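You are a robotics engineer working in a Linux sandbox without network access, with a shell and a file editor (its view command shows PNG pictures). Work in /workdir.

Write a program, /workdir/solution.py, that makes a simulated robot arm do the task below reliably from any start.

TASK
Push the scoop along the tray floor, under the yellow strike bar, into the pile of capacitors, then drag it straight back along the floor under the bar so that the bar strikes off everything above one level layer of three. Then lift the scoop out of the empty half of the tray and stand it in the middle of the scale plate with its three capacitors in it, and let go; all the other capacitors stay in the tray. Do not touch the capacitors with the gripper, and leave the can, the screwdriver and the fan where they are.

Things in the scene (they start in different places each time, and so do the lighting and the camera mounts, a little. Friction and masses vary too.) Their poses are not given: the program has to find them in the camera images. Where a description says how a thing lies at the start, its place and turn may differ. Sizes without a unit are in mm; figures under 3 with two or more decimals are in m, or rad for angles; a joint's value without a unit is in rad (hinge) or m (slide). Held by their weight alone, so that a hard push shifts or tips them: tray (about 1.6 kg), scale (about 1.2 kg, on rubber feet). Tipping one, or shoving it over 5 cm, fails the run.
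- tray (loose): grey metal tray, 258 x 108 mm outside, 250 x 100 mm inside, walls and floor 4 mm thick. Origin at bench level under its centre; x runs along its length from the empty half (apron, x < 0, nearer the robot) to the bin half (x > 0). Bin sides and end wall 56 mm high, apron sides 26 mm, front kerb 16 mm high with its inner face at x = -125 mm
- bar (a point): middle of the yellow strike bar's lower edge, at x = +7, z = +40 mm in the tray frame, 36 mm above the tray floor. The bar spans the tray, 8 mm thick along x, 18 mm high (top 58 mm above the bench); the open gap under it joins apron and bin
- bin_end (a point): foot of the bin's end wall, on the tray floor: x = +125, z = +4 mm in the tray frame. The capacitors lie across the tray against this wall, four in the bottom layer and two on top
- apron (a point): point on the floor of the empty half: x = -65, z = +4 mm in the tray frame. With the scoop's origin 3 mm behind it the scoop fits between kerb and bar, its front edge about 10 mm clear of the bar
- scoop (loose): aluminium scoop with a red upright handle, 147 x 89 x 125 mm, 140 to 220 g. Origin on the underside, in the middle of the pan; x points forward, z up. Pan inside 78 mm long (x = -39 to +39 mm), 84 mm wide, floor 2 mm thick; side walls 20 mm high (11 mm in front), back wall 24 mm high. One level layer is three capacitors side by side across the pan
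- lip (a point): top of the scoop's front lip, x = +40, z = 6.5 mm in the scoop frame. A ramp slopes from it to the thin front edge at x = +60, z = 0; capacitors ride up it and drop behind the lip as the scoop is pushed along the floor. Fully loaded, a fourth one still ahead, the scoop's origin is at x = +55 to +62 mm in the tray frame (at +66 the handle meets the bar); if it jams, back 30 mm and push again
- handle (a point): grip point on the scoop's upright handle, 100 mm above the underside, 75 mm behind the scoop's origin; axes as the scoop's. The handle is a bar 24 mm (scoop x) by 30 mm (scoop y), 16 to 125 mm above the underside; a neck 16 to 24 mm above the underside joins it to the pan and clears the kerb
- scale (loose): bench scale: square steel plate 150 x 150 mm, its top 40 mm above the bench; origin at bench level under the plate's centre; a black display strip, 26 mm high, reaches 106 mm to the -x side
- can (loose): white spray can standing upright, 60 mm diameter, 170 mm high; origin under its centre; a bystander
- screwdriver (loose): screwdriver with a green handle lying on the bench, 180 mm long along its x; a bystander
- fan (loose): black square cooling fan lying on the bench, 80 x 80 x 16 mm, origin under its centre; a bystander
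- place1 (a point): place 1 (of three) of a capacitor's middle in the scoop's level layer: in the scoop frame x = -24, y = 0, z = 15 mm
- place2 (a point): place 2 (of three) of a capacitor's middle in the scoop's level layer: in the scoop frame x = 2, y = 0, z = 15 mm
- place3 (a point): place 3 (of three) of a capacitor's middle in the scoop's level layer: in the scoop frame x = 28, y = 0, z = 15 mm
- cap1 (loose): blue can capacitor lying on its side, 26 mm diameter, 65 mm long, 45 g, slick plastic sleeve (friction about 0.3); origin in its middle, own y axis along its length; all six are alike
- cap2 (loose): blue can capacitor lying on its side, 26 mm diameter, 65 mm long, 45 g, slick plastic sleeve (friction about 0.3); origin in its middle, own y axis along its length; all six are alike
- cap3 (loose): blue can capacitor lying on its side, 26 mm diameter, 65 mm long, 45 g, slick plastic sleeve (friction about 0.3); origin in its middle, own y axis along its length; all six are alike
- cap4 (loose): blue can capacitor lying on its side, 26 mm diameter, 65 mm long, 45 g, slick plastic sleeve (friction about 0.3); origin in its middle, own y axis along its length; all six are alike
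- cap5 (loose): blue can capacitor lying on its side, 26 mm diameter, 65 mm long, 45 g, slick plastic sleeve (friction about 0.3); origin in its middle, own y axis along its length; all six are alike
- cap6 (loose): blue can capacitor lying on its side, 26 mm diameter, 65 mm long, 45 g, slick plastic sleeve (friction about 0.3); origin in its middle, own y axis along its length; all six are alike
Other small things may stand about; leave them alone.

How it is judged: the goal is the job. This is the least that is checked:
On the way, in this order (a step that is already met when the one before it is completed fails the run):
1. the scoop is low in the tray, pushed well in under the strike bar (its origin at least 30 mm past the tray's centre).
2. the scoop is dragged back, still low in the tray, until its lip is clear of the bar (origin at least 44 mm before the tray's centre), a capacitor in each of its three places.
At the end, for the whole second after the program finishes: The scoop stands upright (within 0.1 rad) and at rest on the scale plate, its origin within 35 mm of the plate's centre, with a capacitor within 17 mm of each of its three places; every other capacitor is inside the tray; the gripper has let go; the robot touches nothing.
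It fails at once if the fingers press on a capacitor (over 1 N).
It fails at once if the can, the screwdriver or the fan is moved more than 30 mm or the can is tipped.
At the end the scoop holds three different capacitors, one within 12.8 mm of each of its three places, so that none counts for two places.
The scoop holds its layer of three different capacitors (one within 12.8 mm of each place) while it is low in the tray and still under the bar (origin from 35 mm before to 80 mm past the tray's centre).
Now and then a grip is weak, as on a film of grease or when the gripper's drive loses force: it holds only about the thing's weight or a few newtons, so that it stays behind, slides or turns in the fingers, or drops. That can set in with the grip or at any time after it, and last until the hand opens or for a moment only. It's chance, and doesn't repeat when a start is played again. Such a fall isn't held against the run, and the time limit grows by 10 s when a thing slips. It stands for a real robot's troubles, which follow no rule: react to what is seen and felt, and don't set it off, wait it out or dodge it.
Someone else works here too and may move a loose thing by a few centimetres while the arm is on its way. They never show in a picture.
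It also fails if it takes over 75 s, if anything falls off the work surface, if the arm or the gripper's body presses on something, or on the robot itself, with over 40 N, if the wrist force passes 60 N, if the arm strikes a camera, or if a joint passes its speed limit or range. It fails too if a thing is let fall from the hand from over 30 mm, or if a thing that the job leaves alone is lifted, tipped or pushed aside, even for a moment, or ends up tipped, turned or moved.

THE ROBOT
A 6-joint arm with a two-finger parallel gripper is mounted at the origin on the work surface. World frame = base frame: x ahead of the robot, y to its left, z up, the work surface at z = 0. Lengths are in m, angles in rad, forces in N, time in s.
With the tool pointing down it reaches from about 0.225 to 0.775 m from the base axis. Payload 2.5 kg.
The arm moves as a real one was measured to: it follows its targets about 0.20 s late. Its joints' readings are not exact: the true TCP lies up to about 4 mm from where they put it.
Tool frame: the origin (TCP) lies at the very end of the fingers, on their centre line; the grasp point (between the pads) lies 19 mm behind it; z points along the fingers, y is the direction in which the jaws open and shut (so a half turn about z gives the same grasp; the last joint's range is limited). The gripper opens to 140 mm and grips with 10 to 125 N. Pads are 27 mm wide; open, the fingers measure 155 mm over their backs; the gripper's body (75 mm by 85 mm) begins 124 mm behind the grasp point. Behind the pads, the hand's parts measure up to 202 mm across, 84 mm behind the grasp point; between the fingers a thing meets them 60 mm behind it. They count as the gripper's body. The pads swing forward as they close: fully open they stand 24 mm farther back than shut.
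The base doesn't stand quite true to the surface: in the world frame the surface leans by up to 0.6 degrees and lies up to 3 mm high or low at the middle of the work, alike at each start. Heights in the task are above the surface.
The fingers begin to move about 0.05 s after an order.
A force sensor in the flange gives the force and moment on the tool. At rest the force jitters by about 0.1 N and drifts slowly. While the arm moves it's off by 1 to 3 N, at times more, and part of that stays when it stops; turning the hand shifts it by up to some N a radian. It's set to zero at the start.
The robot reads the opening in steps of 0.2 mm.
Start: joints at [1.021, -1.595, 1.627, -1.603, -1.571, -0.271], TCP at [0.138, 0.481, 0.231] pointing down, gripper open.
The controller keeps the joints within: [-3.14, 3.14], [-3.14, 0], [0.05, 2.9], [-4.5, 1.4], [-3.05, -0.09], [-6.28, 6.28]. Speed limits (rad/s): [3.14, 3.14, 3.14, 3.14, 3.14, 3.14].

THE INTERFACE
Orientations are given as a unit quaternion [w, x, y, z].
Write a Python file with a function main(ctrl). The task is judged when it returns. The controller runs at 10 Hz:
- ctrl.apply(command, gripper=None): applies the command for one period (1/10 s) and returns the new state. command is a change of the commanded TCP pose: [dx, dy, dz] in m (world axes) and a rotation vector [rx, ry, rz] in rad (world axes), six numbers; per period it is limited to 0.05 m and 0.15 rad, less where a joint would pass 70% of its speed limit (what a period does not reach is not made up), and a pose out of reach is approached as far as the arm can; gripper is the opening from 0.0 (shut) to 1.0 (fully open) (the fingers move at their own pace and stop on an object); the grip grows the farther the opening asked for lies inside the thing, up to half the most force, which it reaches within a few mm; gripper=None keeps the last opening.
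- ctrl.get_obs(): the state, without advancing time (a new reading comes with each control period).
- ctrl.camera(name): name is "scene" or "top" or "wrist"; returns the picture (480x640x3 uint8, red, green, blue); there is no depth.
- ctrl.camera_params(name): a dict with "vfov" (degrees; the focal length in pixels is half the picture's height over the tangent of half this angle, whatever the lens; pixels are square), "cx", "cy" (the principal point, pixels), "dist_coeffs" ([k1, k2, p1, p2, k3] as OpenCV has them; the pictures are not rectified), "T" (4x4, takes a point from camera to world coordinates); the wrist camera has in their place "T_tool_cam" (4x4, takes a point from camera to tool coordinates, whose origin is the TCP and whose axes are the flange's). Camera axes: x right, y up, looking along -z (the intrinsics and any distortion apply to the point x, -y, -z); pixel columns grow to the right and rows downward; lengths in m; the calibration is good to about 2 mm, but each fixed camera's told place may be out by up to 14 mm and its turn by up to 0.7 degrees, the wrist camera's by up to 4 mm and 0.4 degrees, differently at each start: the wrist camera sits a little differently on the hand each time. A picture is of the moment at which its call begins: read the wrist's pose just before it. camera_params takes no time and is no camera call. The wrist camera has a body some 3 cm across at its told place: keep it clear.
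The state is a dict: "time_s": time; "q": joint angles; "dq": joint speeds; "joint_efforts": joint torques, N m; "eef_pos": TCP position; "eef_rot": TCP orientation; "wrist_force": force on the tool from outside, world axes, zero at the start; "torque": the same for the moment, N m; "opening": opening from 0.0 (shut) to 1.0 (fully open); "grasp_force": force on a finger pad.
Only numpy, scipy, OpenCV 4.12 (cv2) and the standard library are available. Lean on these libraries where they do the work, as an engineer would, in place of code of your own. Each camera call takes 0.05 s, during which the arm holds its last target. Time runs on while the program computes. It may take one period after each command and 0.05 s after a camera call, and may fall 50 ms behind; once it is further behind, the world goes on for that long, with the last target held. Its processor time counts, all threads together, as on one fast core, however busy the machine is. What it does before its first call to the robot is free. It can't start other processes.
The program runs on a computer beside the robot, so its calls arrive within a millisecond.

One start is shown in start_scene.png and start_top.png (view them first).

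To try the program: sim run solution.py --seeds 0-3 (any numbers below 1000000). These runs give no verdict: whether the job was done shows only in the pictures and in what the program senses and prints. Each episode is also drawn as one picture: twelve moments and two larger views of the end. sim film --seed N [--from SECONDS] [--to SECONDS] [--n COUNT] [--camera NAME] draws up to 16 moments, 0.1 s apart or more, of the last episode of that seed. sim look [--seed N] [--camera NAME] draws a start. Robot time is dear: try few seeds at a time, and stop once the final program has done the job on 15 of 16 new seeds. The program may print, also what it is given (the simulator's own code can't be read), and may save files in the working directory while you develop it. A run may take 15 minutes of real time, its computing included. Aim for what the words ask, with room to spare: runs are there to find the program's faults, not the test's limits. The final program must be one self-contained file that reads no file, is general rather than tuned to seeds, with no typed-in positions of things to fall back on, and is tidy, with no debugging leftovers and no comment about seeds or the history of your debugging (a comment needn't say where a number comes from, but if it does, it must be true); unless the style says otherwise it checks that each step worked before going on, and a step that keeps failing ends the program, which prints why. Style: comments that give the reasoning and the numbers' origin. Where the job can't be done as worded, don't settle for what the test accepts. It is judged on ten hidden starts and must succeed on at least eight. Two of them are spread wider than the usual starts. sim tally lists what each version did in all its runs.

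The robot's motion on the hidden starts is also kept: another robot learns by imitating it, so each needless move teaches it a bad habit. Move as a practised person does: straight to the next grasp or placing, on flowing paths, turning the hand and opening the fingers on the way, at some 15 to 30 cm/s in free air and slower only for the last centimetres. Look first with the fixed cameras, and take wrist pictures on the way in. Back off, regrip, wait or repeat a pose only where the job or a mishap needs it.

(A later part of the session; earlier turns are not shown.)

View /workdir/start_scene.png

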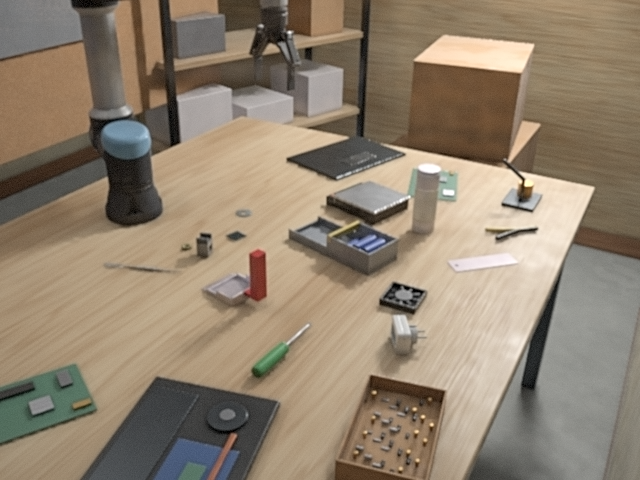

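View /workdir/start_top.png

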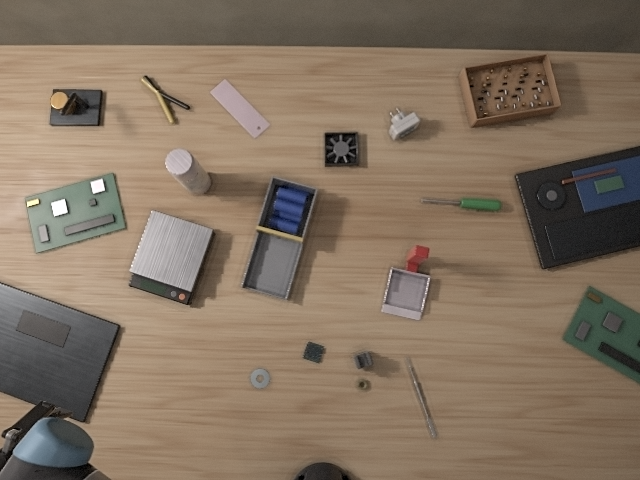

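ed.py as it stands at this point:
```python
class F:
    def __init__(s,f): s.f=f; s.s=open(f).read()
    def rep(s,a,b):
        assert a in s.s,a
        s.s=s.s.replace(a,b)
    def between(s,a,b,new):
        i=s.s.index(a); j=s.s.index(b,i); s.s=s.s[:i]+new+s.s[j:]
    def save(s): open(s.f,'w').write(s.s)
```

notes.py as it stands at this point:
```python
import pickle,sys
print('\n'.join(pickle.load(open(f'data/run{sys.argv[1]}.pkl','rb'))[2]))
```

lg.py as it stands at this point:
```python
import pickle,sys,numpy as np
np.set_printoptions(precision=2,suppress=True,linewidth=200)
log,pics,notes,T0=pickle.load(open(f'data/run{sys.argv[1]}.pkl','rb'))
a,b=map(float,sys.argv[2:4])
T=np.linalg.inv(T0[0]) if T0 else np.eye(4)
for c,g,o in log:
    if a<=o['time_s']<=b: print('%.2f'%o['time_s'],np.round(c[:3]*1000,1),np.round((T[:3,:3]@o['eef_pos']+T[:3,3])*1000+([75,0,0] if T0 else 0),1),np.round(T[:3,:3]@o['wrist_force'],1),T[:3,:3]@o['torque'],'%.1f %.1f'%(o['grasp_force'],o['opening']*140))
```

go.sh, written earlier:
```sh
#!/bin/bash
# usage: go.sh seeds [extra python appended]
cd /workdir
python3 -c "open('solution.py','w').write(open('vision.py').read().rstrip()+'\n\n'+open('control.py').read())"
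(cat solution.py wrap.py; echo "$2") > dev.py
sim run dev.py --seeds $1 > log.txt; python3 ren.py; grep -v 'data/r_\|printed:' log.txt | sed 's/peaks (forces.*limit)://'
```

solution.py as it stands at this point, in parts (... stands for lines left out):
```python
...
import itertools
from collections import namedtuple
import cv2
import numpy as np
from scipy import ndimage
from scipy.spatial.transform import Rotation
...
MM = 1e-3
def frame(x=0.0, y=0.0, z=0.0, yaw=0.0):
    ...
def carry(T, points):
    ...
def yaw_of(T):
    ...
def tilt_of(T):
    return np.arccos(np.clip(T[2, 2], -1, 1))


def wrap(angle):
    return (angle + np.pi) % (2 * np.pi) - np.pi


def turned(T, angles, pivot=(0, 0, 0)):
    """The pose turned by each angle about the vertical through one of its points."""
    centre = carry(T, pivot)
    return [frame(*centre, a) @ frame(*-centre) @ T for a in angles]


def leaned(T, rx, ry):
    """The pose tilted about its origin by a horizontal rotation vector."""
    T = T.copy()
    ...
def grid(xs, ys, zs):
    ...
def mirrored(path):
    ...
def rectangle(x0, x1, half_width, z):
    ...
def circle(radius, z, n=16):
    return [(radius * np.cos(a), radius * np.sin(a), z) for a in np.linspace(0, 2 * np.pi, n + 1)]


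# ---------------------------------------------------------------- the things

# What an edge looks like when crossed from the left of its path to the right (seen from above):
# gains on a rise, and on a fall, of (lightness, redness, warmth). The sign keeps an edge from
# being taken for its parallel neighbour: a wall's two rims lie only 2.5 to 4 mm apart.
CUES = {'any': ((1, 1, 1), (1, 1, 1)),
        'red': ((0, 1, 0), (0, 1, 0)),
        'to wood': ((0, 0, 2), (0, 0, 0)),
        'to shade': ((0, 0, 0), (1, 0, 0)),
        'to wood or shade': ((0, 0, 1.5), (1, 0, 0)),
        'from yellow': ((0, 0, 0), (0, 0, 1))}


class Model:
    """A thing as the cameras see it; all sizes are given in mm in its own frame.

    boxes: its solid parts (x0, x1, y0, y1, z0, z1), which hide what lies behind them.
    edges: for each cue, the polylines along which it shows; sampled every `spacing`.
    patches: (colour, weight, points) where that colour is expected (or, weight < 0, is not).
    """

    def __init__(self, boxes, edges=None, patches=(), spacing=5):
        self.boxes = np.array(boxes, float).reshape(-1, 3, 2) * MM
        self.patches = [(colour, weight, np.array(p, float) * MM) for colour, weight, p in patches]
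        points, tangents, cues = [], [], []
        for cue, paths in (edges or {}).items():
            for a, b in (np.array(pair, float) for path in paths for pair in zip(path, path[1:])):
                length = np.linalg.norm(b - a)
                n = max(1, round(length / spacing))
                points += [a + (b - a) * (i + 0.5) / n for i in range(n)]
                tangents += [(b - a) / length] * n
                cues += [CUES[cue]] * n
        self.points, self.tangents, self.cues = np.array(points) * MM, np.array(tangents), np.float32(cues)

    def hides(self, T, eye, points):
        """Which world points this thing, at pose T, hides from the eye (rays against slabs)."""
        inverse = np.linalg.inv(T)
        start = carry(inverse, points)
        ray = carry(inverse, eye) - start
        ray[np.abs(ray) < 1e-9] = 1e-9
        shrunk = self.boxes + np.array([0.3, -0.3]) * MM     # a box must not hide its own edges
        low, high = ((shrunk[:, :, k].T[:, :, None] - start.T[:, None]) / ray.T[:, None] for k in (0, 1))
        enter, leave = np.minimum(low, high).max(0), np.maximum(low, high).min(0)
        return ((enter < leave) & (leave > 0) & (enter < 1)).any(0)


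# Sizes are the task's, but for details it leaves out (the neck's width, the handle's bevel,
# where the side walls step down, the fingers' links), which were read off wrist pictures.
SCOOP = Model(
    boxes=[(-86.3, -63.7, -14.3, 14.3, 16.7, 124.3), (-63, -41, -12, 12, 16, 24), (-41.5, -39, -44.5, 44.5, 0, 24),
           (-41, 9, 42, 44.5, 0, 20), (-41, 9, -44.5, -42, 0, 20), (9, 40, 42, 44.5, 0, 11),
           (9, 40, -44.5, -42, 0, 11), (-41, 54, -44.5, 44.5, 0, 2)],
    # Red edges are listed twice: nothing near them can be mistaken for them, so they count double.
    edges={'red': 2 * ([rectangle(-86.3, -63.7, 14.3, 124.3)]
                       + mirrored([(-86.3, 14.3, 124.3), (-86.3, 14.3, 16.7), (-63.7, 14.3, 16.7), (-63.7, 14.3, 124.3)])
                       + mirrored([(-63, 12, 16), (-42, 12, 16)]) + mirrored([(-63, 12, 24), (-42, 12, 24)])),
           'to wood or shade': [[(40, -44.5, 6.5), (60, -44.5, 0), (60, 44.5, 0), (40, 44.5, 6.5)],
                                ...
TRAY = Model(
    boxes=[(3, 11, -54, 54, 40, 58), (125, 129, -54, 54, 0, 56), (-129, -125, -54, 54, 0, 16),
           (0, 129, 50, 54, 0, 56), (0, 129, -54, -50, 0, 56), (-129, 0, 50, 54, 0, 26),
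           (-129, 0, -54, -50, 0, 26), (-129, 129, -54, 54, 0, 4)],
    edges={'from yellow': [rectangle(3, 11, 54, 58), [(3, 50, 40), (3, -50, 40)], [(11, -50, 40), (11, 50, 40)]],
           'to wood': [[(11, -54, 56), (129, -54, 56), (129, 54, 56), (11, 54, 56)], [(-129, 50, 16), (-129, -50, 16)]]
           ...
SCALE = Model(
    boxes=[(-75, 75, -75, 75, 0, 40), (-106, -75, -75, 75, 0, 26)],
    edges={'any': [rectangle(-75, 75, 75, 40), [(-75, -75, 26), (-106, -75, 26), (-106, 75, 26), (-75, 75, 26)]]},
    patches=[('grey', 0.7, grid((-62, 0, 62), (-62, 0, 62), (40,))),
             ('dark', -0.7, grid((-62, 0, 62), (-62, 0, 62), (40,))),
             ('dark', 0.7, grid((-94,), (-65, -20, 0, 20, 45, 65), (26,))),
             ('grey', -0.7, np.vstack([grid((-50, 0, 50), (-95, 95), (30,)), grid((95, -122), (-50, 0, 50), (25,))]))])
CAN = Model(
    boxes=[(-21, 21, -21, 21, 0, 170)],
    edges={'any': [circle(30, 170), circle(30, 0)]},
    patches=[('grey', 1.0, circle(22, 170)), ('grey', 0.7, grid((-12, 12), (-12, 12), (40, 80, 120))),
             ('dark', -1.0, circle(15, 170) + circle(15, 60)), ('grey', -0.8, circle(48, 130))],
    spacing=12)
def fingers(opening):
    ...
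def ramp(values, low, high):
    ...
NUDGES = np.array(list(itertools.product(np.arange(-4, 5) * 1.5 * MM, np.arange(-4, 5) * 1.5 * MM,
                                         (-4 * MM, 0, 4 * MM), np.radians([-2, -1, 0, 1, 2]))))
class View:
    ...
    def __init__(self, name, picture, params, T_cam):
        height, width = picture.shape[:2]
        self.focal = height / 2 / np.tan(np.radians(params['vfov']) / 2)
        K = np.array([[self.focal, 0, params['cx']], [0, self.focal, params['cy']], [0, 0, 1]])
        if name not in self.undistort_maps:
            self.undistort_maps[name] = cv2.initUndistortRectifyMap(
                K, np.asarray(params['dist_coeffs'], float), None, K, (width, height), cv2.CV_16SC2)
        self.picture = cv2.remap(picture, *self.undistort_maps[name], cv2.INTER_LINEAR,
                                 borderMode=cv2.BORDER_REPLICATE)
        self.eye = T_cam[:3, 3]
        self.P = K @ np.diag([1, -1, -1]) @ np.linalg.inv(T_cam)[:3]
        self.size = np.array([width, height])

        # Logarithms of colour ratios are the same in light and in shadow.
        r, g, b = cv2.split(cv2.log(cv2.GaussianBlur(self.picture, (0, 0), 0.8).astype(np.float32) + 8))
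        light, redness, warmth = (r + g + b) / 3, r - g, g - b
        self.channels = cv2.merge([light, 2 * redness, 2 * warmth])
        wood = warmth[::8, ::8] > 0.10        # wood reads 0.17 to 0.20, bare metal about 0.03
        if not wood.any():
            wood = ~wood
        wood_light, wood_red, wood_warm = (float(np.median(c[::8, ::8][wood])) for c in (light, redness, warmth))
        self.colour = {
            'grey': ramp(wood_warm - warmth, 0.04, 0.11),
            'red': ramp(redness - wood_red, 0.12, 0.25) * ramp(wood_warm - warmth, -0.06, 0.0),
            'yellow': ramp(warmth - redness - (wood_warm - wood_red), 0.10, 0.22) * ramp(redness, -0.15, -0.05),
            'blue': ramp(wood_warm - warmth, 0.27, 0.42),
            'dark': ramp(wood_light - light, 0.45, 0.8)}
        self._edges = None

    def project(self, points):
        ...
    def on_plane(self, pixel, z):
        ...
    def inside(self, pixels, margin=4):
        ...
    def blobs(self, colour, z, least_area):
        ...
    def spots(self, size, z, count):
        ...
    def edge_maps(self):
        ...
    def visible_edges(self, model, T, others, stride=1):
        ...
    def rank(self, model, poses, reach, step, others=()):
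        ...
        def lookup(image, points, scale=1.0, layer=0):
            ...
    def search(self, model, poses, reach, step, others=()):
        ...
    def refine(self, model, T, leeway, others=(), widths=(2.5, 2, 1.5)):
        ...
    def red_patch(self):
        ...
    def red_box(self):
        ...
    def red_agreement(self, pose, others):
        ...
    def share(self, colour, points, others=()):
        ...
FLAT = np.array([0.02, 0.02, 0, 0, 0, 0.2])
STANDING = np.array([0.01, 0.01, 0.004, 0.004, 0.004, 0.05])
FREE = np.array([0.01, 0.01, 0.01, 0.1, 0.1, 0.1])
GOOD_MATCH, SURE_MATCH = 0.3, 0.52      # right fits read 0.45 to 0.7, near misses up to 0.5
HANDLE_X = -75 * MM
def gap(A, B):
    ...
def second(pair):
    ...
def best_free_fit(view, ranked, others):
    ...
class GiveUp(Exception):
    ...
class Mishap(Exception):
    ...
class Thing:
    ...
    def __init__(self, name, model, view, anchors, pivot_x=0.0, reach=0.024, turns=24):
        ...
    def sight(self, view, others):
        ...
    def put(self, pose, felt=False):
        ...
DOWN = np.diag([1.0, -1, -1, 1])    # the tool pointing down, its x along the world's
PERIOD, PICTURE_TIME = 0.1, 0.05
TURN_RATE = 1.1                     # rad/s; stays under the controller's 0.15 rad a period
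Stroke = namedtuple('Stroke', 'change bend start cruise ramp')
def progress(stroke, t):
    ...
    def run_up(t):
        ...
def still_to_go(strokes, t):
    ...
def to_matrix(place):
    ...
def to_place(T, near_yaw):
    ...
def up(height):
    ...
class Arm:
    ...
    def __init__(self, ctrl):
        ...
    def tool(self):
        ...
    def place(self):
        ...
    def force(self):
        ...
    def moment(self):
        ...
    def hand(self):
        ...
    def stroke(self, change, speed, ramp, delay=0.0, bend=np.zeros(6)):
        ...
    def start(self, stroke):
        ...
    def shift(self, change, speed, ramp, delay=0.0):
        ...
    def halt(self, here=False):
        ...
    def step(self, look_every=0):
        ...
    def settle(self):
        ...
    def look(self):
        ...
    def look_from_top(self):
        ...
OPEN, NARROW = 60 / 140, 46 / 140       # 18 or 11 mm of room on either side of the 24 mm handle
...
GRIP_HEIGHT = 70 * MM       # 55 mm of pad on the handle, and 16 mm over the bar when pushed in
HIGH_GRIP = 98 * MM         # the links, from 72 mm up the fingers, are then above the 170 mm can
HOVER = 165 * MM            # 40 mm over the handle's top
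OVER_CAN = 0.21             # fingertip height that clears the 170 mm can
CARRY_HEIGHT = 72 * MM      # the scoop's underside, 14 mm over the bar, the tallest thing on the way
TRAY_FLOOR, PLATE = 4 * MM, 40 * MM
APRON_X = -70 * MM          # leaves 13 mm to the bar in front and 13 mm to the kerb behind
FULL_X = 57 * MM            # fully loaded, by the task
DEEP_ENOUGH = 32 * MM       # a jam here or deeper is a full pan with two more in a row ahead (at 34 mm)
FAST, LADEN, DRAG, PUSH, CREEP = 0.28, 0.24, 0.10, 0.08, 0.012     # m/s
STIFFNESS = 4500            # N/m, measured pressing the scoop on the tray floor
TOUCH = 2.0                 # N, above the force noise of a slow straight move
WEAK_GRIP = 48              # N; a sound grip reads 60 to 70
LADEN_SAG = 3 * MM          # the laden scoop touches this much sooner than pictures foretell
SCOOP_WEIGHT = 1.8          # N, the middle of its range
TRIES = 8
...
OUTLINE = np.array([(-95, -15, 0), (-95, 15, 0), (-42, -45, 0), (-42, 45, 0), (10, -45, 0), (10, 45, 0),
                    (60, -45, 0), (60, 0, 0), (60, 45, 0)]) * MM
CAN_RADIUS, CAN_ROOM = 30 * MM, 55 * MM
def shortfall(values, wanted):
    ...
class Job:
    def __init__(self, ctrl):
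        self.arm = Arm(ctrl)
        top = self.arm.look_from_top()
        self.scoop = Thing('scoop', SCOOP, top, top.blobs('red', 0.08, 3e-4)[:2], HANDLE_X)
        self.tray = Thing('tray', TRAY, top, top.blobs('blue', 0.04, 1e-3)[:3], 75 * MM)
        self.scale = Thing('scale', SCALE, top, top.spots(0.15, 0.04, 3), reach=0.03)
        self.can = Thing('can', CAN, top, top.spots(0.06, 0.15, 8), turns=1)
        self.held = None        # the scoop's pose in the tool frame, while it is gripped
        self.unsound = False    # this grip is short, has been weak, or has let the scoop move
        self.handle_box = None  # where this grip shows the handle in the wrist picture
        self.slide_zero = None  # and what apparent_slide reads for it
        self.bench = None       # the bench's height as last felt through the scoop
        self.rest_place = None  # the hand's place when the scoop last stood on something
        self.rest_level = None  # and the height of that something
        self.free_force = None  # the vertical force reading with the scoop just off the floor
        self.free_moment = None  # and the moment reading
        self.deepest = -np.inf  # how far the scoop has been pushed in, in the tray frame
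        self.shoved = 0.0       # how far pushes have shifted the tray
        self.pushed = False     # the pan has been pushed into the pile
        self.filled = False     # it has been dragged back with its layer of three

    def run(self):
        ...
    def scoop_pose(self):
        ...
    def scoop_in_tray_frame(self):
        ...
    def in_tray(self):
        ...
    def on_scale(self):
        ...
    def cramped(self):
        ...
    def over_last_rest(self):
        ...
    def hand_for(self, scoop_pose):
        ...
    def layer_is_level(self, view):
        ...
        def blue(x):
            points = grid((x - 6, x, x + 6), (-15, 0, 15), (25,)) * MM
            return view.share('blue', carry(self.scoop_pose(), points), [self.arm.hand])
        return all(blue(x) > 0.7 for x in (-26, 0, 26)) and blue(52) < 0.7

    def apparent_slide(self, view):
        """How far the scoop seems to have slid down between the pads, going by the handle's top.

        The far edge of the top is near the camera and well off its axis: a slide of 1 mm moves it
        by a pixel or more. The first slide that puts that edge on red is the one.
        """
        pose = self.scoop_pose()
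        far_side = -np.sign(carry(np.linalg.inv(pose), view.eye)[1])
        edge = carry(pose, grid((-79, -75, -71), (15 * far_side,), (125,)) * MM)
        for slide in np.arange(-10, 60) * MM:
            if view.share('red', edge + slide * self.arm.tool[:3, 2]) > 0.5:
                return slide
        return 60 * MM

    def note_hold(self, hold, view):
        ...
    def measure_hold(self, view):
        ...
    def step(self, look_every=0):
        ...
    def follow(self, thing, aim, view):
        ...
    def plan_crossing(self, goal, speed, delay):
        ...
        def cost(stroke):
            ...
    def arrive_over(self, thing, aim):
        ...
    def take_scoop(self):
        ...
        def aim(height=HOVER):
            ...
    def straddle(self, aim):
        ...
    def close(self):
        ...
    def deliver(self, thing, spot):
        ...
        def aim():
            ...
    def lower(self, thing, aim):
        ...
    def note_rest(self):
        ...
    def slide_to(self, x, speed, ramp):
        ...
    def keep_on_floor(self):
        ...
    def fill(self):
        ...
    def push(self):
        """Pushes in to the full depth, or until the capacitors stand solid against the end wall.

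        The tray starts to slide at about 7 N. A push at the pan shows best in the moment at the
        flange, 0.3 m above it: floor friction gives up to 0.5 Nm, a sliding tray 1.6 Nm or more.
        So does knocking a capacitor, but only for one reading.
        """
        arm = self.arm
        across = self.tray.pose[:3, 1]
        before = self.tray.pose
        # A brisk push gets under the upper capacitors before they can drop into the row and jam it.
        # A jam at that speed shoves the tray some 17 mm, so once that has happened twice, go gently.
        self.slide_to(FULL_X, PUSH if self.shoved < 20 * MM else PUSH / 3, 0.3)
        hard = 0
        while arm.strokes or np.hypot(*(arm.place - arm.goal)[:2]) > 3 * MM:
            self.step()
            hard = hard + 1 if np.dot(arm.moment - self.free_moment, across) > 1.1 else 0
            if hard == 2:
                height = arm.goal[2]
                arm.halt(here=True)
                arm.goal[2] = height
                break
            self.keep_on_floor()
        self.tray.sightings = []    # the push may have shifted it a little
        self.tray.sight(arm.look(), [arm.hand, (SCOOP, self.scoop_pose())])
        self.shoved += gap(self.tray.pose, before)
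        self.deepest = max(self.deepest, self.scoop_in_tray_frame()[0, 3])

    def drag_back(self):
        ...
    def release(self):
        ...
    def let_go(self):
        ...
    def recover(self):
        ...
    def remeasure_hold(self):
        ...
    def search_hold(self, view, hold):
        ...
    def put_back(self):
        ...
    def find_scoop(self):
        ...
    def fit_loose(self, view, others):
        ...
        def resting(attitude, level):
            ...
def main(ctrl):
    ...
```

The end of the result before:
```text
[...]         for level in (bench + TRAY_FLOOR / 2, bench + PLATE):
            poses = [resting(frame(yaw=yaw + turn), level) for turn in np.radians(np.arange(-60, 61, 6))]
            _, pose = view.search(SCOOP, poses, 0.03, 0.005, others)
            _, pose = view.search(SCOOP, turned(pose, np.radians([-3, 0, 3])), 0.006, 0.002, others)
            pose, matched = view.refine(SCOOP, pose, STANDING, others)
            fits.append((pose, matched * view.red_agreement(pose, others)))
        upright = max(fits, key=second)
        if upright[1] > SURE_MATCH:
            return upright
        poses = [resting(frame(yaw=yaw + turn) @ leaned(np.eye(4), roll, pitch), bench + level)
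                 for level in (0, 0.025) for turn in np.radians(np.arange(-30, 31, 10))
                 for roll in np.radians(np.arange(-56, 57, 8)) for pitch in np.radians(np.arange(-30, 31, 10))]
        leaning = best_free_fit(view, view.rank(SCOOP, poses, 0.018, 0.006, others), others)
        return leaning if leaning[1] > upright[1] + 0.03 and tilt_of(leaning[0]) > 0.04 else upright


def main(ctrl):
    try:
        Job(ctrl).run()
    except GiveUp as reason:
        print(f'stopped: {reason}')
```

```bash
cd /workdir && cat > e.py <<'EOF'
from ed import F
v=F('vision.py')
v.rep('''def turned(T, angles, pivot=(0, 0, 0)):
    """The pose turned by each angle about the vertical through one of its points."""
    centre = carry(T, pivot)
''','''def turned(T, angles):
    """The pose turned by each angle about the vertical through its origin."""
    centre = T[:3, 3]
''')
v.rep("wood reads 0.17 to 0.20,","wood reads about 0.2,")
v.rep('''                       + mirrored([(-86.3, 14.3, 124.3), (-86.3, 14.3, 16.7), (-63.7, 14.3, 16.7), (-63.7, 14.3, 124.3)])
''','''                       + mirrored([(-86.3, 14.3, 124.3), (-86.3, 14.3, 16.7),
                                   (-63.7, 14.3, 16.7), (-63.7, 14.3, 124.3)])
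''')
v.save()
c=F('control.py')
c.rep('''        The far edge of the top is near the camera and well off its axis: a slide of 1 mm moves it
        by a pixel or more. The first slide that puts that edge on red is the one.
''','''        The top is close to the camera and well off its axis, so a slide of 1 mm moves its far edge
        by a pixel or more. The least slide that puts that edge on red is the one.
''')
c.rep("some 17 mm, so once that has happened twice, go gently.","some 17 mm; with 50 mm allowed, go gently past 20 mm.")
c.rep('''        self.slide_to(FULL_X, PUSH if self.shoved < 20 * MM else PUSH / 3, 0.3)
        hard = 0
        while arm.strokes or np.hypot(*(arm.place - arm.goal)[:2]) > 3 * MM:
''','''        there = self.slide_to(FULL_X, PUSH if self.shoved < 20 * MM else PUSH / 3, 0.3)
        hard = 0
        while arm.strokes or (np.hypot(*(arm.place - arm.goal)[:2]) > 3 * MM and arm.clock < there + 0.6):
''')
c.rep('''        self.free_force = None  # the vertical force reading with the scoop just off the floor
        self.free_moment = None  # and the moment reading
''','''        # The wrist's vertical force and its moment as they read with the scoop just off the floor.
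        self.free_force = self.free_moment = None
''')
c.save()
EOF
python3 e.py; cat go.sh; ./go.sh 12; awk 'length>120{print FILENAME":"FNR": "length}' solution.py; python3 notes.py 12 | grep share | head -40; python3 -m pyflakes solution.py 2>&1 | head
```

```text
#!/bin/bash
# usage: go.sh seeds [extra python appended]
cd /workdir
python3 -c "open('solution.py','w').write(open('vision.py').read().rstrip()+'\n\n'+open('control.py').read())"
(cat solution.py wrap.py; echo "$2") > dev.py
sim run dev.py --seeds $1 > log.txt; python3 ren.py; grep -v 'data/r_\|printed:' log.txt | sed 's/peaks (forces.*limit)://'
seed 12: ran (20.05 s, 0.45 s of it while the program computed)
   {'wrist_N': 11.34, 'joint_speed': 0.45}
    touch early -1.5 F 6.6 [-69.7   0.4   2.6] y0.0 t0.1
    9.7 s: taking a better grip now that the scoop stands in the tray
    push [55.7  1.   9.6] y0.0 t0.0
    drag True [-63.8  -0.1   7.6] y0.0 t0.0 tray moved [-0.9 -0.7]
    touch early 6.6 F 8.8 
    done: three capacitors in the scoop, 3 mm from the middle of the plate (pushed in to 56 mm)
    end 18.6
seed 12 drawn, picture: /workdir/pics/film_51_12.png
1 run
5.42       share yellow 1.00
5.67       share yellow 1.00
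5.92       share yellow 1.00
6.22       share yellow 0.93
6.47       share yellow 0.86
6.78       share yellow 1.00
7.08       share yellow 0.67
7.33       share yellow 0.00
7.62       share yellow 0.50
7.92       share yellow 0.40
8.18       share yellow 1.00
8.43       share yellow 1.00
13.18       share yellow 1.00
13.43       share yellow 1.00
13.68       share yellow 1.00
13.93       share yellow 0.99
14.18       share yellow 1.00
14.43       share yellow 1.00
14.68       share yellow 0.99
14.82       share blue 1.00
14.82       share blue 1.00
14.82       share blue 1.00
14.82       share blue 0.00
18.62       share blue 1.00
18.62       share blue 1.00
18.62       share blue 1.00
18.62       share blue 0.00
```

```bash
cd /workdir && ./go.sh 20 "HOOK=SLIP(lambda j,p:p=='push' and j.scoop_in_tray_frame()[0,3]>0,9)"
```

```text
seed 20: ran (20.75 s, 0.85 s of it while the program computed)
   {'wrist_N': 15.19, 'joint_speed': 0.42}; upsets: ['scoop was moved 26 mm at 3.0 s']
    touch early 0.6 F 8.6 [-69.8  -0.3   4.7] y0.0 t0.1
       [emulated slip at 11.2]
    11.3 s: the grip has lost its force
    push [33.5  2.6  1.7] y1.5 t0.0
    drag True [-63.9  -0.2   1.4] y0.1 t0.0 tray moved [ 5.  -0.9]
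    touch early 1.6 F 10.4 
    done: three capacitors in the scoop, 1 mm from the middle of the plate (pushed in to 33 mm)
    end 19.3
seed 20 drawn, picture: /workdir/pics/film_52_20.png
1 run
```

```bash
cd /workdir && ./go.sh 20 "DEEP_ENOUGH=.05;HOOK=SLIP(lambda j,p:p=='push' and j.scoop_in_tray_frame()[0,3]>0,9)"
```

```text
seed 20: ran (20.71 s, 0.66 s of it while the program computed)
   {'wrist_N': 14.46, 'joint_speed': 0.42}; upsets: ['scoop was moved 26 mm at 3.0 s']
    touch early 0.2 F 8.3 [-69.7  -0.6   4.3] y-0.0 t0.1
       [emulated slip at 11.1]
    11.2 s: the grip has lost its force
    push [38.6  1.6  1.9] y0.2 t0.0
    jammed at 39 mm; backing off to push again
    push [38.6  0.1  1.8] y0.1 t0.0
    jammed at 39 mm; backing off to push again
    push [ 7.4 -0.3  2.1] y-0.0 t0.1
    jammed at 39 mm; backing off to push again
    push [ 5.4 -0.1  2.2] y0.0 t0.1
    jammed at 39 mm; backing off to push again
    stopped: four pushes did not fill the scoop
    end 19.3
seed 20 drawn, picture: /workdir/pics/film_53_20.png
1 run
```

```bash
cd /workdir && python3 lg.py 20 10.5 19.4; cat wrap.py
```

```bash
cd /workdir && sim film --seed 20 --from 11 --to 19.3 --n 16 --camera wrist
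```

```text
10.53 [8.  0.2 0. ] [-40.2   0.6  73. ] [  4.2 -12.9   0.8] [-0.25 -0.11  0.21] 61.2 23.1
10.63 [ 8.   0.2 -0. ] [-32.2   0.5  73.1] [  2.9 -11.8   1.9] [-0.26  0.08  0.2 ] 61.3 23.1
10.73 [8.  0.2 0.1] [-24.3   0.5  73.1] [  3.7 -12.6   2.3] [-0.28 -0.02  0.2 ] 61.3 23.1
10.83 [8.  0.2 0.1] [-16.3   0.6  73.2] [  3.4 -12.2   2.2] [-0.29 -0.04  0.2 ] 61.3 23.1
10.93 [8.  0.2 0.1] [-8.3  0.6 73.3] [  3.6 -12.    2.2] [-0.28 -0.08  0.2 ] 61.3 23.1
11.03 [8.  0.2 0.1] [-0.3  0.6 73.3] [  3.4 -12.9   2.2] [-0.32  0.07  0.2 ] 61.4 23.1
11.13 [8.  0.2 0.1] [ 7.7  0.6 73.4] [  3.  -11.9   2.1] [-0.33  0.08  0.18] 61.4 23.1
11.23 [8.  0.2 0.1] [15.6  0.8 73.3] [  3.7 -12.1  -0.4] [-0.14  0.1   0.23] 0.4 24.9
11.33 [ 0.  0. -0.] [23.1  0.8 73.2] [  4.2 -12.2  -0. ] [-0.14  0.03  0.22] 0.3 24.9
11.43 [0. 0. 0.] [27.4  0.8 73.2] [  3.6 -13.1   0.1] [-0.16  0.25  0.23] 0.6 24.9
11.53 [0. 0. 0.] [29.3  0.9 73.3] [  4.4 -12.5   0.2] [-0.14 -0.08  0.22] 0.0 34.8
11.63 [0. 0. 0.] [30.1  0.9 73.3] [  4.7 -12.1   0.1] [-0.14 -0.07  0.23] 0.0 58.7
11.78 [-0.3 -0.1 -0.4] [30.4  0.9 73.3] [  4.4 -12.1   0.1] [-0.13 -0.07  0.22] 0.0 59.9
11.88 [-0.9 -0.2 -1.2] [30.3  0.8 73. ] [  4.7 -12.4   0.2] [-0.14 -0.07  0.22] 0.0 59.9
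11.98 [-0.8 -0.2 -1.1] [29.8  0.8 72.4] [  4.5 -12.3   0.2] [-0.14 -0.06  0.23] 0.0 59.9
12.08 [-0.2 -0.  -0.3] [29.1  0.7 71.4] [  4.4 -12.3   0.3] [-0.14 -0.05  0.23] 0.0 59.9
12.18 [0. 0. 0.] [28.6  0.6 70.8] [  4.4 -12.8  -0.1] [-0.15 -0.05  0.23] 0.0 50.1
12.28 [0. 0. 0.] [28.4  0.5 70.5] [ -4.6 -13.7   5.7] [-0.46  2.45  0.17] 3.2 25.3
12.38 [0. 0. 0.] [28.7  0.4 70.8] [  4.2 -13.    4.4] [-0.12 -0.39  0.17] 62.2 23.1
12.53 [0.7 0.  0. ] [28.7  0.4 70.7] [  3.5 -12.7   5.3] [-0.1  -0.16  0.19] 62.2 23.1
12.63 [4.  0.1 0.3] [29.1  0.5 70.7] [  1.9 -12.4   5.9] [0.03 0.12 0.24] 62.3 23.1
12.73 [7.3 0.2 0.3] [31.3  0.5 70.8] [  1.1 -12.6   5.8] [0.05 0.47 0.22] 62.4 23.1
12.83 [8.  0.3 0.3] [35.4  0.5 70.9] [ -4.2 -12.3   8.7] [0.15 2.24 0.22] 63.1 23.1
12.93 [6.3 0.2 0.3] [41.9  0.5 71.1] [  0.5 -12.4   3.9] [-0.02  0.98  0.22] 62.8 23.1
13.03 [2.5 0.1 0.2] [48.1  0.7 71.2] [ -1.9 -11.5   5.3] [0.12 1.62 0.24] 62.9 23.1
13.13 [0.2 0.  0.3] [52.8  0.7 71.3] [ -2.4 -11.9   4.3] [0.02 1.73 0.25] 63.1 23.1
13.28 [-6.2 -0.3  0. ] [55.4  0.8 71.5] [ -0.4 -12.1   3.2] [0.02 1.42 0.23] 63.0 23.1
13.38 [-8.2 -0.5  0. ] [53.4  0.6 71.5] [  4.5 -12.1  -1.3] [-0.13  0.06  0.21] 62.8 23.1
13.48 [-10.   -0.7   0. ] [47.9  0.5 71.5] [  5.8 -12.3  -2.2] [-0.12 -0.07  0.22] 62.7 23.1
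13.58 [-8.2 -0.5  0. ] [39.9  0.2 71.5] [  5.  -12.4  -2.7] [-0.13  0.08  0.22] 62.8 23.1
13.68 [-1.8 -0.1  0. ] [31.9 -0.1 71.5] [  4.2 -12.5  -2.9] [-0.13  0.2   0.22] 62.8 23.1
13.78 [-0. -0.  0.] [26.6 -0.3 71.5] [  4.5 -12.6  -2.8] [-0.14  0.19  0.23] 62.8 23.1
13.88 [0. 0. 0.] [24.2 -0.5 71.5] [  4.6 -12.4  -3. ] [-0.14  0.16  0.22] 62.8 23.1
13.98 [0.7 0.  0. ] [23.2 -0.5 71.5] [  4.5 -12.5  -2.8] [-0.14  0.13  0.22] 62.8 23.1
14.08 [ 4.   0.1 -0.2] [23.3 -0.4 71.5] [  4.4 -12.4  -2.9] [-0.13  0.14  0.22] 62.8 23.1
14.18 [ 7.3  0.2 -0.2] [25.4 -0.5 71.4] [  3.5 -12.5  -1.7] [-0.11  0.29  0.23] 62.8 23.1
14.28 [ 8.   0.2 -0.1] [30.1 -0.5 71.3] [  3.  -11.9  -1.1] [-0.1   0.27  0.22] 62.8 23.1
14.38 [ 8.   0.2 -0.1] [36.7 -0.6 71.3] [  3.8 -12.1  -0.2] [-0.1   0.21  0.22] 62.8 23.1
14.48 [ 8.   0.2 -0. ] [44.2 -0.6 71.3] [  3.4 -11.9   1.5] [-0.08  0.2   0.22] 62.7 23.1
14.58 [7.4 0.2 0.1] [51.6 -0.7 71.3] [ -9.4 -12.5  13.7] [0.12 3.75 0.26] 63.4 23.1
14.68 [4.2 0.1 0.3] [59.2 -0.7 71.3] [-14.8 -12.6  16.7] [0.13 5.03 0.22] 63.6 23.1
14.83 [-13.1  -0.4   0. ] [66.3 -0.8 71.5] [  0.3 -12.2   5.3] [0.03 0.96 0.23] 62.9 23.1
14.93 [-8.2 -0.1  0. ] [62.9 -0.7 71.4] [  4.8 -12.3   0.5] [-0.04 -0.29  0.23] 62.6 23.1
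15.03 [-10.   -0.2   0. ] [55.8 -0.7 71.5] [  5.7 -12.   -0.3] [-0.03 -0.54  0.2 ] 64.7 23.1
15.13 [-8.2 -0.1  0. ] [47.1 -0.7 71.5] [  4.8 -12.6  -0.2] [-0.05 -0.35  0.2 ] 64.7 23.1
15.23 [-1.8 -0.   0. ] [38.8 -0.6 71.4] [  4.3 -12.8  -0.8] [-0.06 -0.17  0.22] 64.7 23.1
15.33 [-0. -0.  0.] [33.3 -0.5 71.4] [  4.7 -12.4  -0.9] [-0.07 -0.16  0.21] 64.7 23.1
15.43 [0. 0. 0.] [30.8 -0.5 71.4] [  5.5 -12.5  -0.6] [-0.05 -0.29  0.21] 64.7 23.1
15.53 [0.2 0.  0. ] [29.9 -0.5 71.4] [  5.1 -12.3  -0.4] [-0.07 -0.33  0.21] 64.7 23.1
15.63 [ 1.3  0.  -0.1] [29.6 -0.5 71.4] [  4.3 -12.4   0.1] [-0.07 -0.17  0.21] 64.7 23.1
15.73 [ 2.4  0.1 -0. ] [30.2 -0.5 71.4] [  3.4 -12.4   1.5] [-0.02  0.13  0.23] 64.9 23.1
15.83 [2.7 0.1 0.1] [31.7 -0.6 71.4] [  3.4 -12.2   2.1] [-0.08  0.08  0.23] 66.3 22.9
15.93 [2.7 0.1 0.1] [33.9 -0.6 71.5] [  3.3 -12.2   2.2] [-0.07  0.06  0.22] 66.3 22.9
16.03 [2.7 0.1 0.1] [36.  -0.6 71.6] [ -5.9 -11.7  10.6] [0.15 2.71 0.24] 67.2 23.1
16.13 [2.7 0.1 0.3] [38.6 -0.6 71.6] [ -3.2 -12.2   7.1] [0.01 2.05 0.21] 66.9 22.9
16.28 [-7.1 -0.2  0. ] [41.5 -0.6 71.7] [  2.  -12.5   2.4] [-0.06  0.7   0.23] 66.4 22.9
16.38 [-8.2 -0.1  0. ] [39.5 -0.6 71.7] [  5.6 -12.6  -1. ] [-0.1  -0.35  0.23] 66.1 22.9
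16.48 [-10.   -0.1   0. ] [33.8 -0.6 71.7] [  5.5 -12.7  -1.1] [-0.09 -0.24  0.21] 66.1 22.9
16.58 [-8.2 -0.1  0. ] [25.9 -0.5 71.7] [  5.2 -13.1  -2. ] [-0.13 -0.12  0.2 ] 66.0 22.9
16.68 [-1.9 -0.   0. ] [17.7 -0.4 71.7] [  4.4 -11.9  -2.5] [-0.14  0.04  0.22] 66.0 22.9
16.78 [-0. -0.  0.] [12.4 -0.3 71.6] [  4.6 -12.4  -2.5] [-0.12  0.07  0.22] 66.0 22.9
16.88 [0. 0. 0.] [ 9.9 -0.3 71.7] [  4.8 -12.5  -2.2] [-0.12 -0.05  0.23] 66.0 22.9
16.98 [0.2 0.  0. ] [ 8.9 -0.3 71.6] [  5.  -12.6  -1.9] [-0.12 -0.08  0.22] 66.0 22.9
17.08 [ 1.3  0.  -0.1] [ 8.7 -0.3 71.6] [  4.8 -12.2  -1.6] [-0.12 -0.01  0.21] 66.0 22.9
17.18 [ 2.4  0.1 -0.1] [ 9.3 -0.3 71.6] [  4.2 -12.6  -1.1] [-0.1   0.05  0.22] 66.1 22.9
17.28 [ 2.7  0.1 -0.1] [10.9 -0.3 71.5] [  3.8 -12.6  -0.1] [-0.09  0.02  0.22] 66.1 22.9
17.38 [ 2.7  0.1 -0. ] [13.1 -0.3 71.5] [  3.9 -12.7   0.4] [-0.1  -0.01  0.23] 66.1 22.9
17.48 [ 2.7  0.1 -0. ] [15.7 -0.4 71.5] [  3.9 -12.2   0.9] [-0.09 -0.02  0.22] 66.2 22.9
17.58 [2.7 0.1 0. ] [18.2 -0.4 71.5] [  3.8 -12.6   1.3] [-0.07 -0.04  0.22] 66.2 22.9
17.68 [2.7 0.1 0. ] [20.9 -0.4 71.5] [  4.2 -12.5   1.2] [-0.07 -0.04  0.23] 66.2 22.9
17.78 [2.7 0.1 0. ] [23.6 -0.4 71.5] [  3.5 -12.4   1. ] [-0.07 -0.06  0.23] 66.2 22.9
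17.88 [2.7 0.1 0. ] [26.2 -0.4 71.5] [  3.9 -12.5   0.8] [-0.06 -0.06  0.23] 66.2 22.9
17.98 [2.7 0.1 0. ] [28.8 -0.4 71.5] [  3.5 -12.3   1.8] [-0.06  0.1   0.23] 66.3 22.9
18.08 [2.7 0.1 0.1] [31.6 -0.5 71.6] [  3.1 -12.9   1.7] [-0.06  0.07  0.23] 66.3 22.9
18.18 [2.7 0.1 0.1] [34.2 -0.4 71.6] [  3.1 -12.4   1.3] [-0.06  0.08  0.24] 66.3 22.9
18.28 [2.7 0.1 0. ] [36.8 -0.4 71.7] [  3.3 -12.7   1.1] [-0.07  0.07  0.22] 66.3 22.9
18.38 [2.7 0.1 0. ] [39.5 -0.4 71.7] [  3.1 -12.4   1. ] [-0.06  0.09  0.23] 66.3 22.9
18.48 [2.7 0.1 0. ] [41.8 -0.5 71.8] [ -4.2 -12.    7.9] [0.09 2.2  0.24] 67.0 22.9
18.58 [2.7 0.1 0.3] [44.4 -0.5 71.9] [ -3.2 -12.1   6.6] [0.01 2.02 0.21] 66.8 22.9
18.73 [-7.2 -0.2  0. ] [47.4 -0.5 71.9] [ -0.4 -12.2   4.3] [-0.02  1.45  0.21] 66.6 22.9
18.83 [-8.2 -0.1  0. ] [45.4 -0.5 71.9] [  5.7 -12.1  -1.2] [-0.08 -0.29  0.22] 66.1 22.9
18.93 [-10.   -0.2   0. ] [39.7 -0.5 71.9] [  5.9 -12.3  -2.1] [-0.11 -0.26  0.22] 66.0 22.9
19.03 [-8.3 -0.1  0. ] [31.7 -0.4 71.9] [  5.1 -12.6  -1.7] [-0.13 -0.09  0.22] 66.0 22.9
19.13 [-1.9 -0.   0. ] [23.6 -0.4 71.9] [  4.1 -12.5  -2.2] [-0.13  0.07  0.21] 66.0 22.9
19.23 [-0. -0.  0.] [18.2 -0.3 71.9] [  4.9 -12.4  -2.8] [-0.13  0.1   0.21] 66.0 22.9
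19.33 [0. 0. 0.] [15.7 -0.3 71.9] [  4.8 -12.3  -2. ] [-0.13 -0.01  0.22] 66.0 22.9


# ======== dev wrapper
import pickle, time, traceback
_main = main
np.set_printoptions(precision=1, suppress=True, linewidth=200)
class Rec:
    def __init__(s, c): s.c=c; s.log=[]; s.pics=[]; s.notes=[]
    def get_obs(s): return s.c.get_obs()
    def camera_params(s,n): return s.c.camera_params(n)
    def camera(s,n):
        o=s.c.get_obs(); im=s.c.camera(n); j=getattr(s,'job',None); o=dict(o,state=j and (j.held,j.scoop.pose.copy(),j.tray.pose.copy(),j.scale.pose.copy(),s.phase)); s.pics.append((n,o,im,s.c.camera_params(n))); return im
    def apply(s,cmd,g=None):
        g=HOOK(s,g); o=s.c.apply(cmd,g); s.log.append((np.array(cmd),g,o)); return o
VERB=None
def HOOK(s,g): return g
def main(ctrl):
    r=Rec(ctrl); J=[]
    def note(*a):
        if VERB and VERB[0]<ctrl.get_obs()['time_s']<VERB[1]: print('%.2f'%ctrl.get_obs()['time_s'],*a)
        r.notes.append('%.2f '%ctrl.get_obs()['time_s']+' '.join(str(x) for x in a))
    def P(T): return '%s y%.1f t%.1f'%(T[:3,3]*1e3,np.degrees(yaw_of(T)),np.degrees(min(tilt_of(T),np.pi-tilt_of(T))))
    def wrapm(cls,name,f):
        orig=getattr(cls,name)
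        def w(self,*a,**k):
            if cls is Job and not J: J.append(self); r.job=self
            if f is None: note('>',name); r.phase=name
            out=orig(self,*a,**k)
            if f: f(self,a,out)
            return out
        setattr(cls,name,w)
    for n in ('take_scoop','close','deliver','lower','push','drag_back','let_go','recover','remeasure_hold','put_back','find_scoop'): wrapm(Job,n,None)
    wrapm(Thing,'sight',lambda s,a,o: note('  sight',s.name,o,P(s.pose)))
    wrapm(View,'refine',lambda s,a,o: note('    refine m%.2f'%o[1],P(o[0])))
    wrapm(Job,'measure_hold',lambda s,a,o: note('  hold d',(o[0]-s.held)[:3,3]*1e3,'m%.2f'%o[1]))
    wrapm(Job,'close',lambda s,a,o: note('held',P(s.held)))
    wrapm(Job,'lower',lambda s,a,o: print('touch early %.1f F %.1f'%((s.arm.place[2]-a[1]()[2])*1e3,s.arm.force[2]-s.free_force),P(s.scoop_in_tray_frame()) if not s.filled else ''))
    T0=[]
    wrapm(Job,'find_scoop',lambda s,a,o: print('found',P(s.scoop.pose),'in tray frame',P(s.scoop_in_tray_frame())))
    wrapm(Job,'remeasure_hold',lambda s,a,o: print('rehold',o,P(s.held),'z %.0f'%(s.scoop_pose()[2,3]*1e3)))
    wrapm(View,'share',lambda s,a,o: a[0] in('blue','yellow') and note('      share',a[0],'%.2f'%o))
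    wrapm(Job,'push',lambda s,a,o: print('push',P(s.scoop_in_tray_frame())))
    wrapm(Job,'close',lambda s,a,o: s.in_tray() and T0.append(s.tray.pose.copy()));wrapm(Job,'lower',lambda s,a,o: T0.append(s.tray.pose.copy()))
    wrapm(Job,'drag_back',lambda s,a,o: print('drag',o,P(s.scoop_in_tray_frame()),'tray moved',(s.tray.pose-T0[0])[:2,3]*1e3))
    wrapm(Job,'plan_crossing',lambda s,a,o: note('cross',o.change*1e3,o.bend*1e3,o.cruise))
    try: _main(r)
    except Exception: print(traceback.format_exc())
    print('end %.1f'%ctrl.get_obs()['time_s'])
    f='data/r_%d.pkl'%time.time_ns(); print(f)
    pickle.dump((r.log,[(n,o,cv2.imencode('.jpg',im,[1,98,cv2.IMWRITE_JPEG_SAMPLING_FACTOR,cv2.IMWRITE_JPEG_SAMPLING_FACTOR_444])[1],p) for n,o,im,p in r.pics],r.notes,T0),open(f,'wb'))
def SLIP(cond,dur):
    st={}
    def hook(s,g):
        j=getattr(s,'job',None); t=s.c.get_obs()['time_s']
        if j is None or st.get('over'): return g
        if 't' not in st and j.held is not None and cond(j,s.phase): st['t']=t; print('   [emulated slip at %.1f]'%t)
        if 't' in st:
            if g>.3 or t-st['t']>dur: st['over']=True; return g
            return GAP
        return g
    return hook
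GAP=.178
def D(j,th): return np.hypot(*(j.scoop_pose()-th.pose)[:2,3])
def TY(j): return abs(j.scoop_in_tray_frame()[1,3])
```

```text
picture: /workdir/pics/part_2_20.png
```

View /workdir/pics/part_2_20.png

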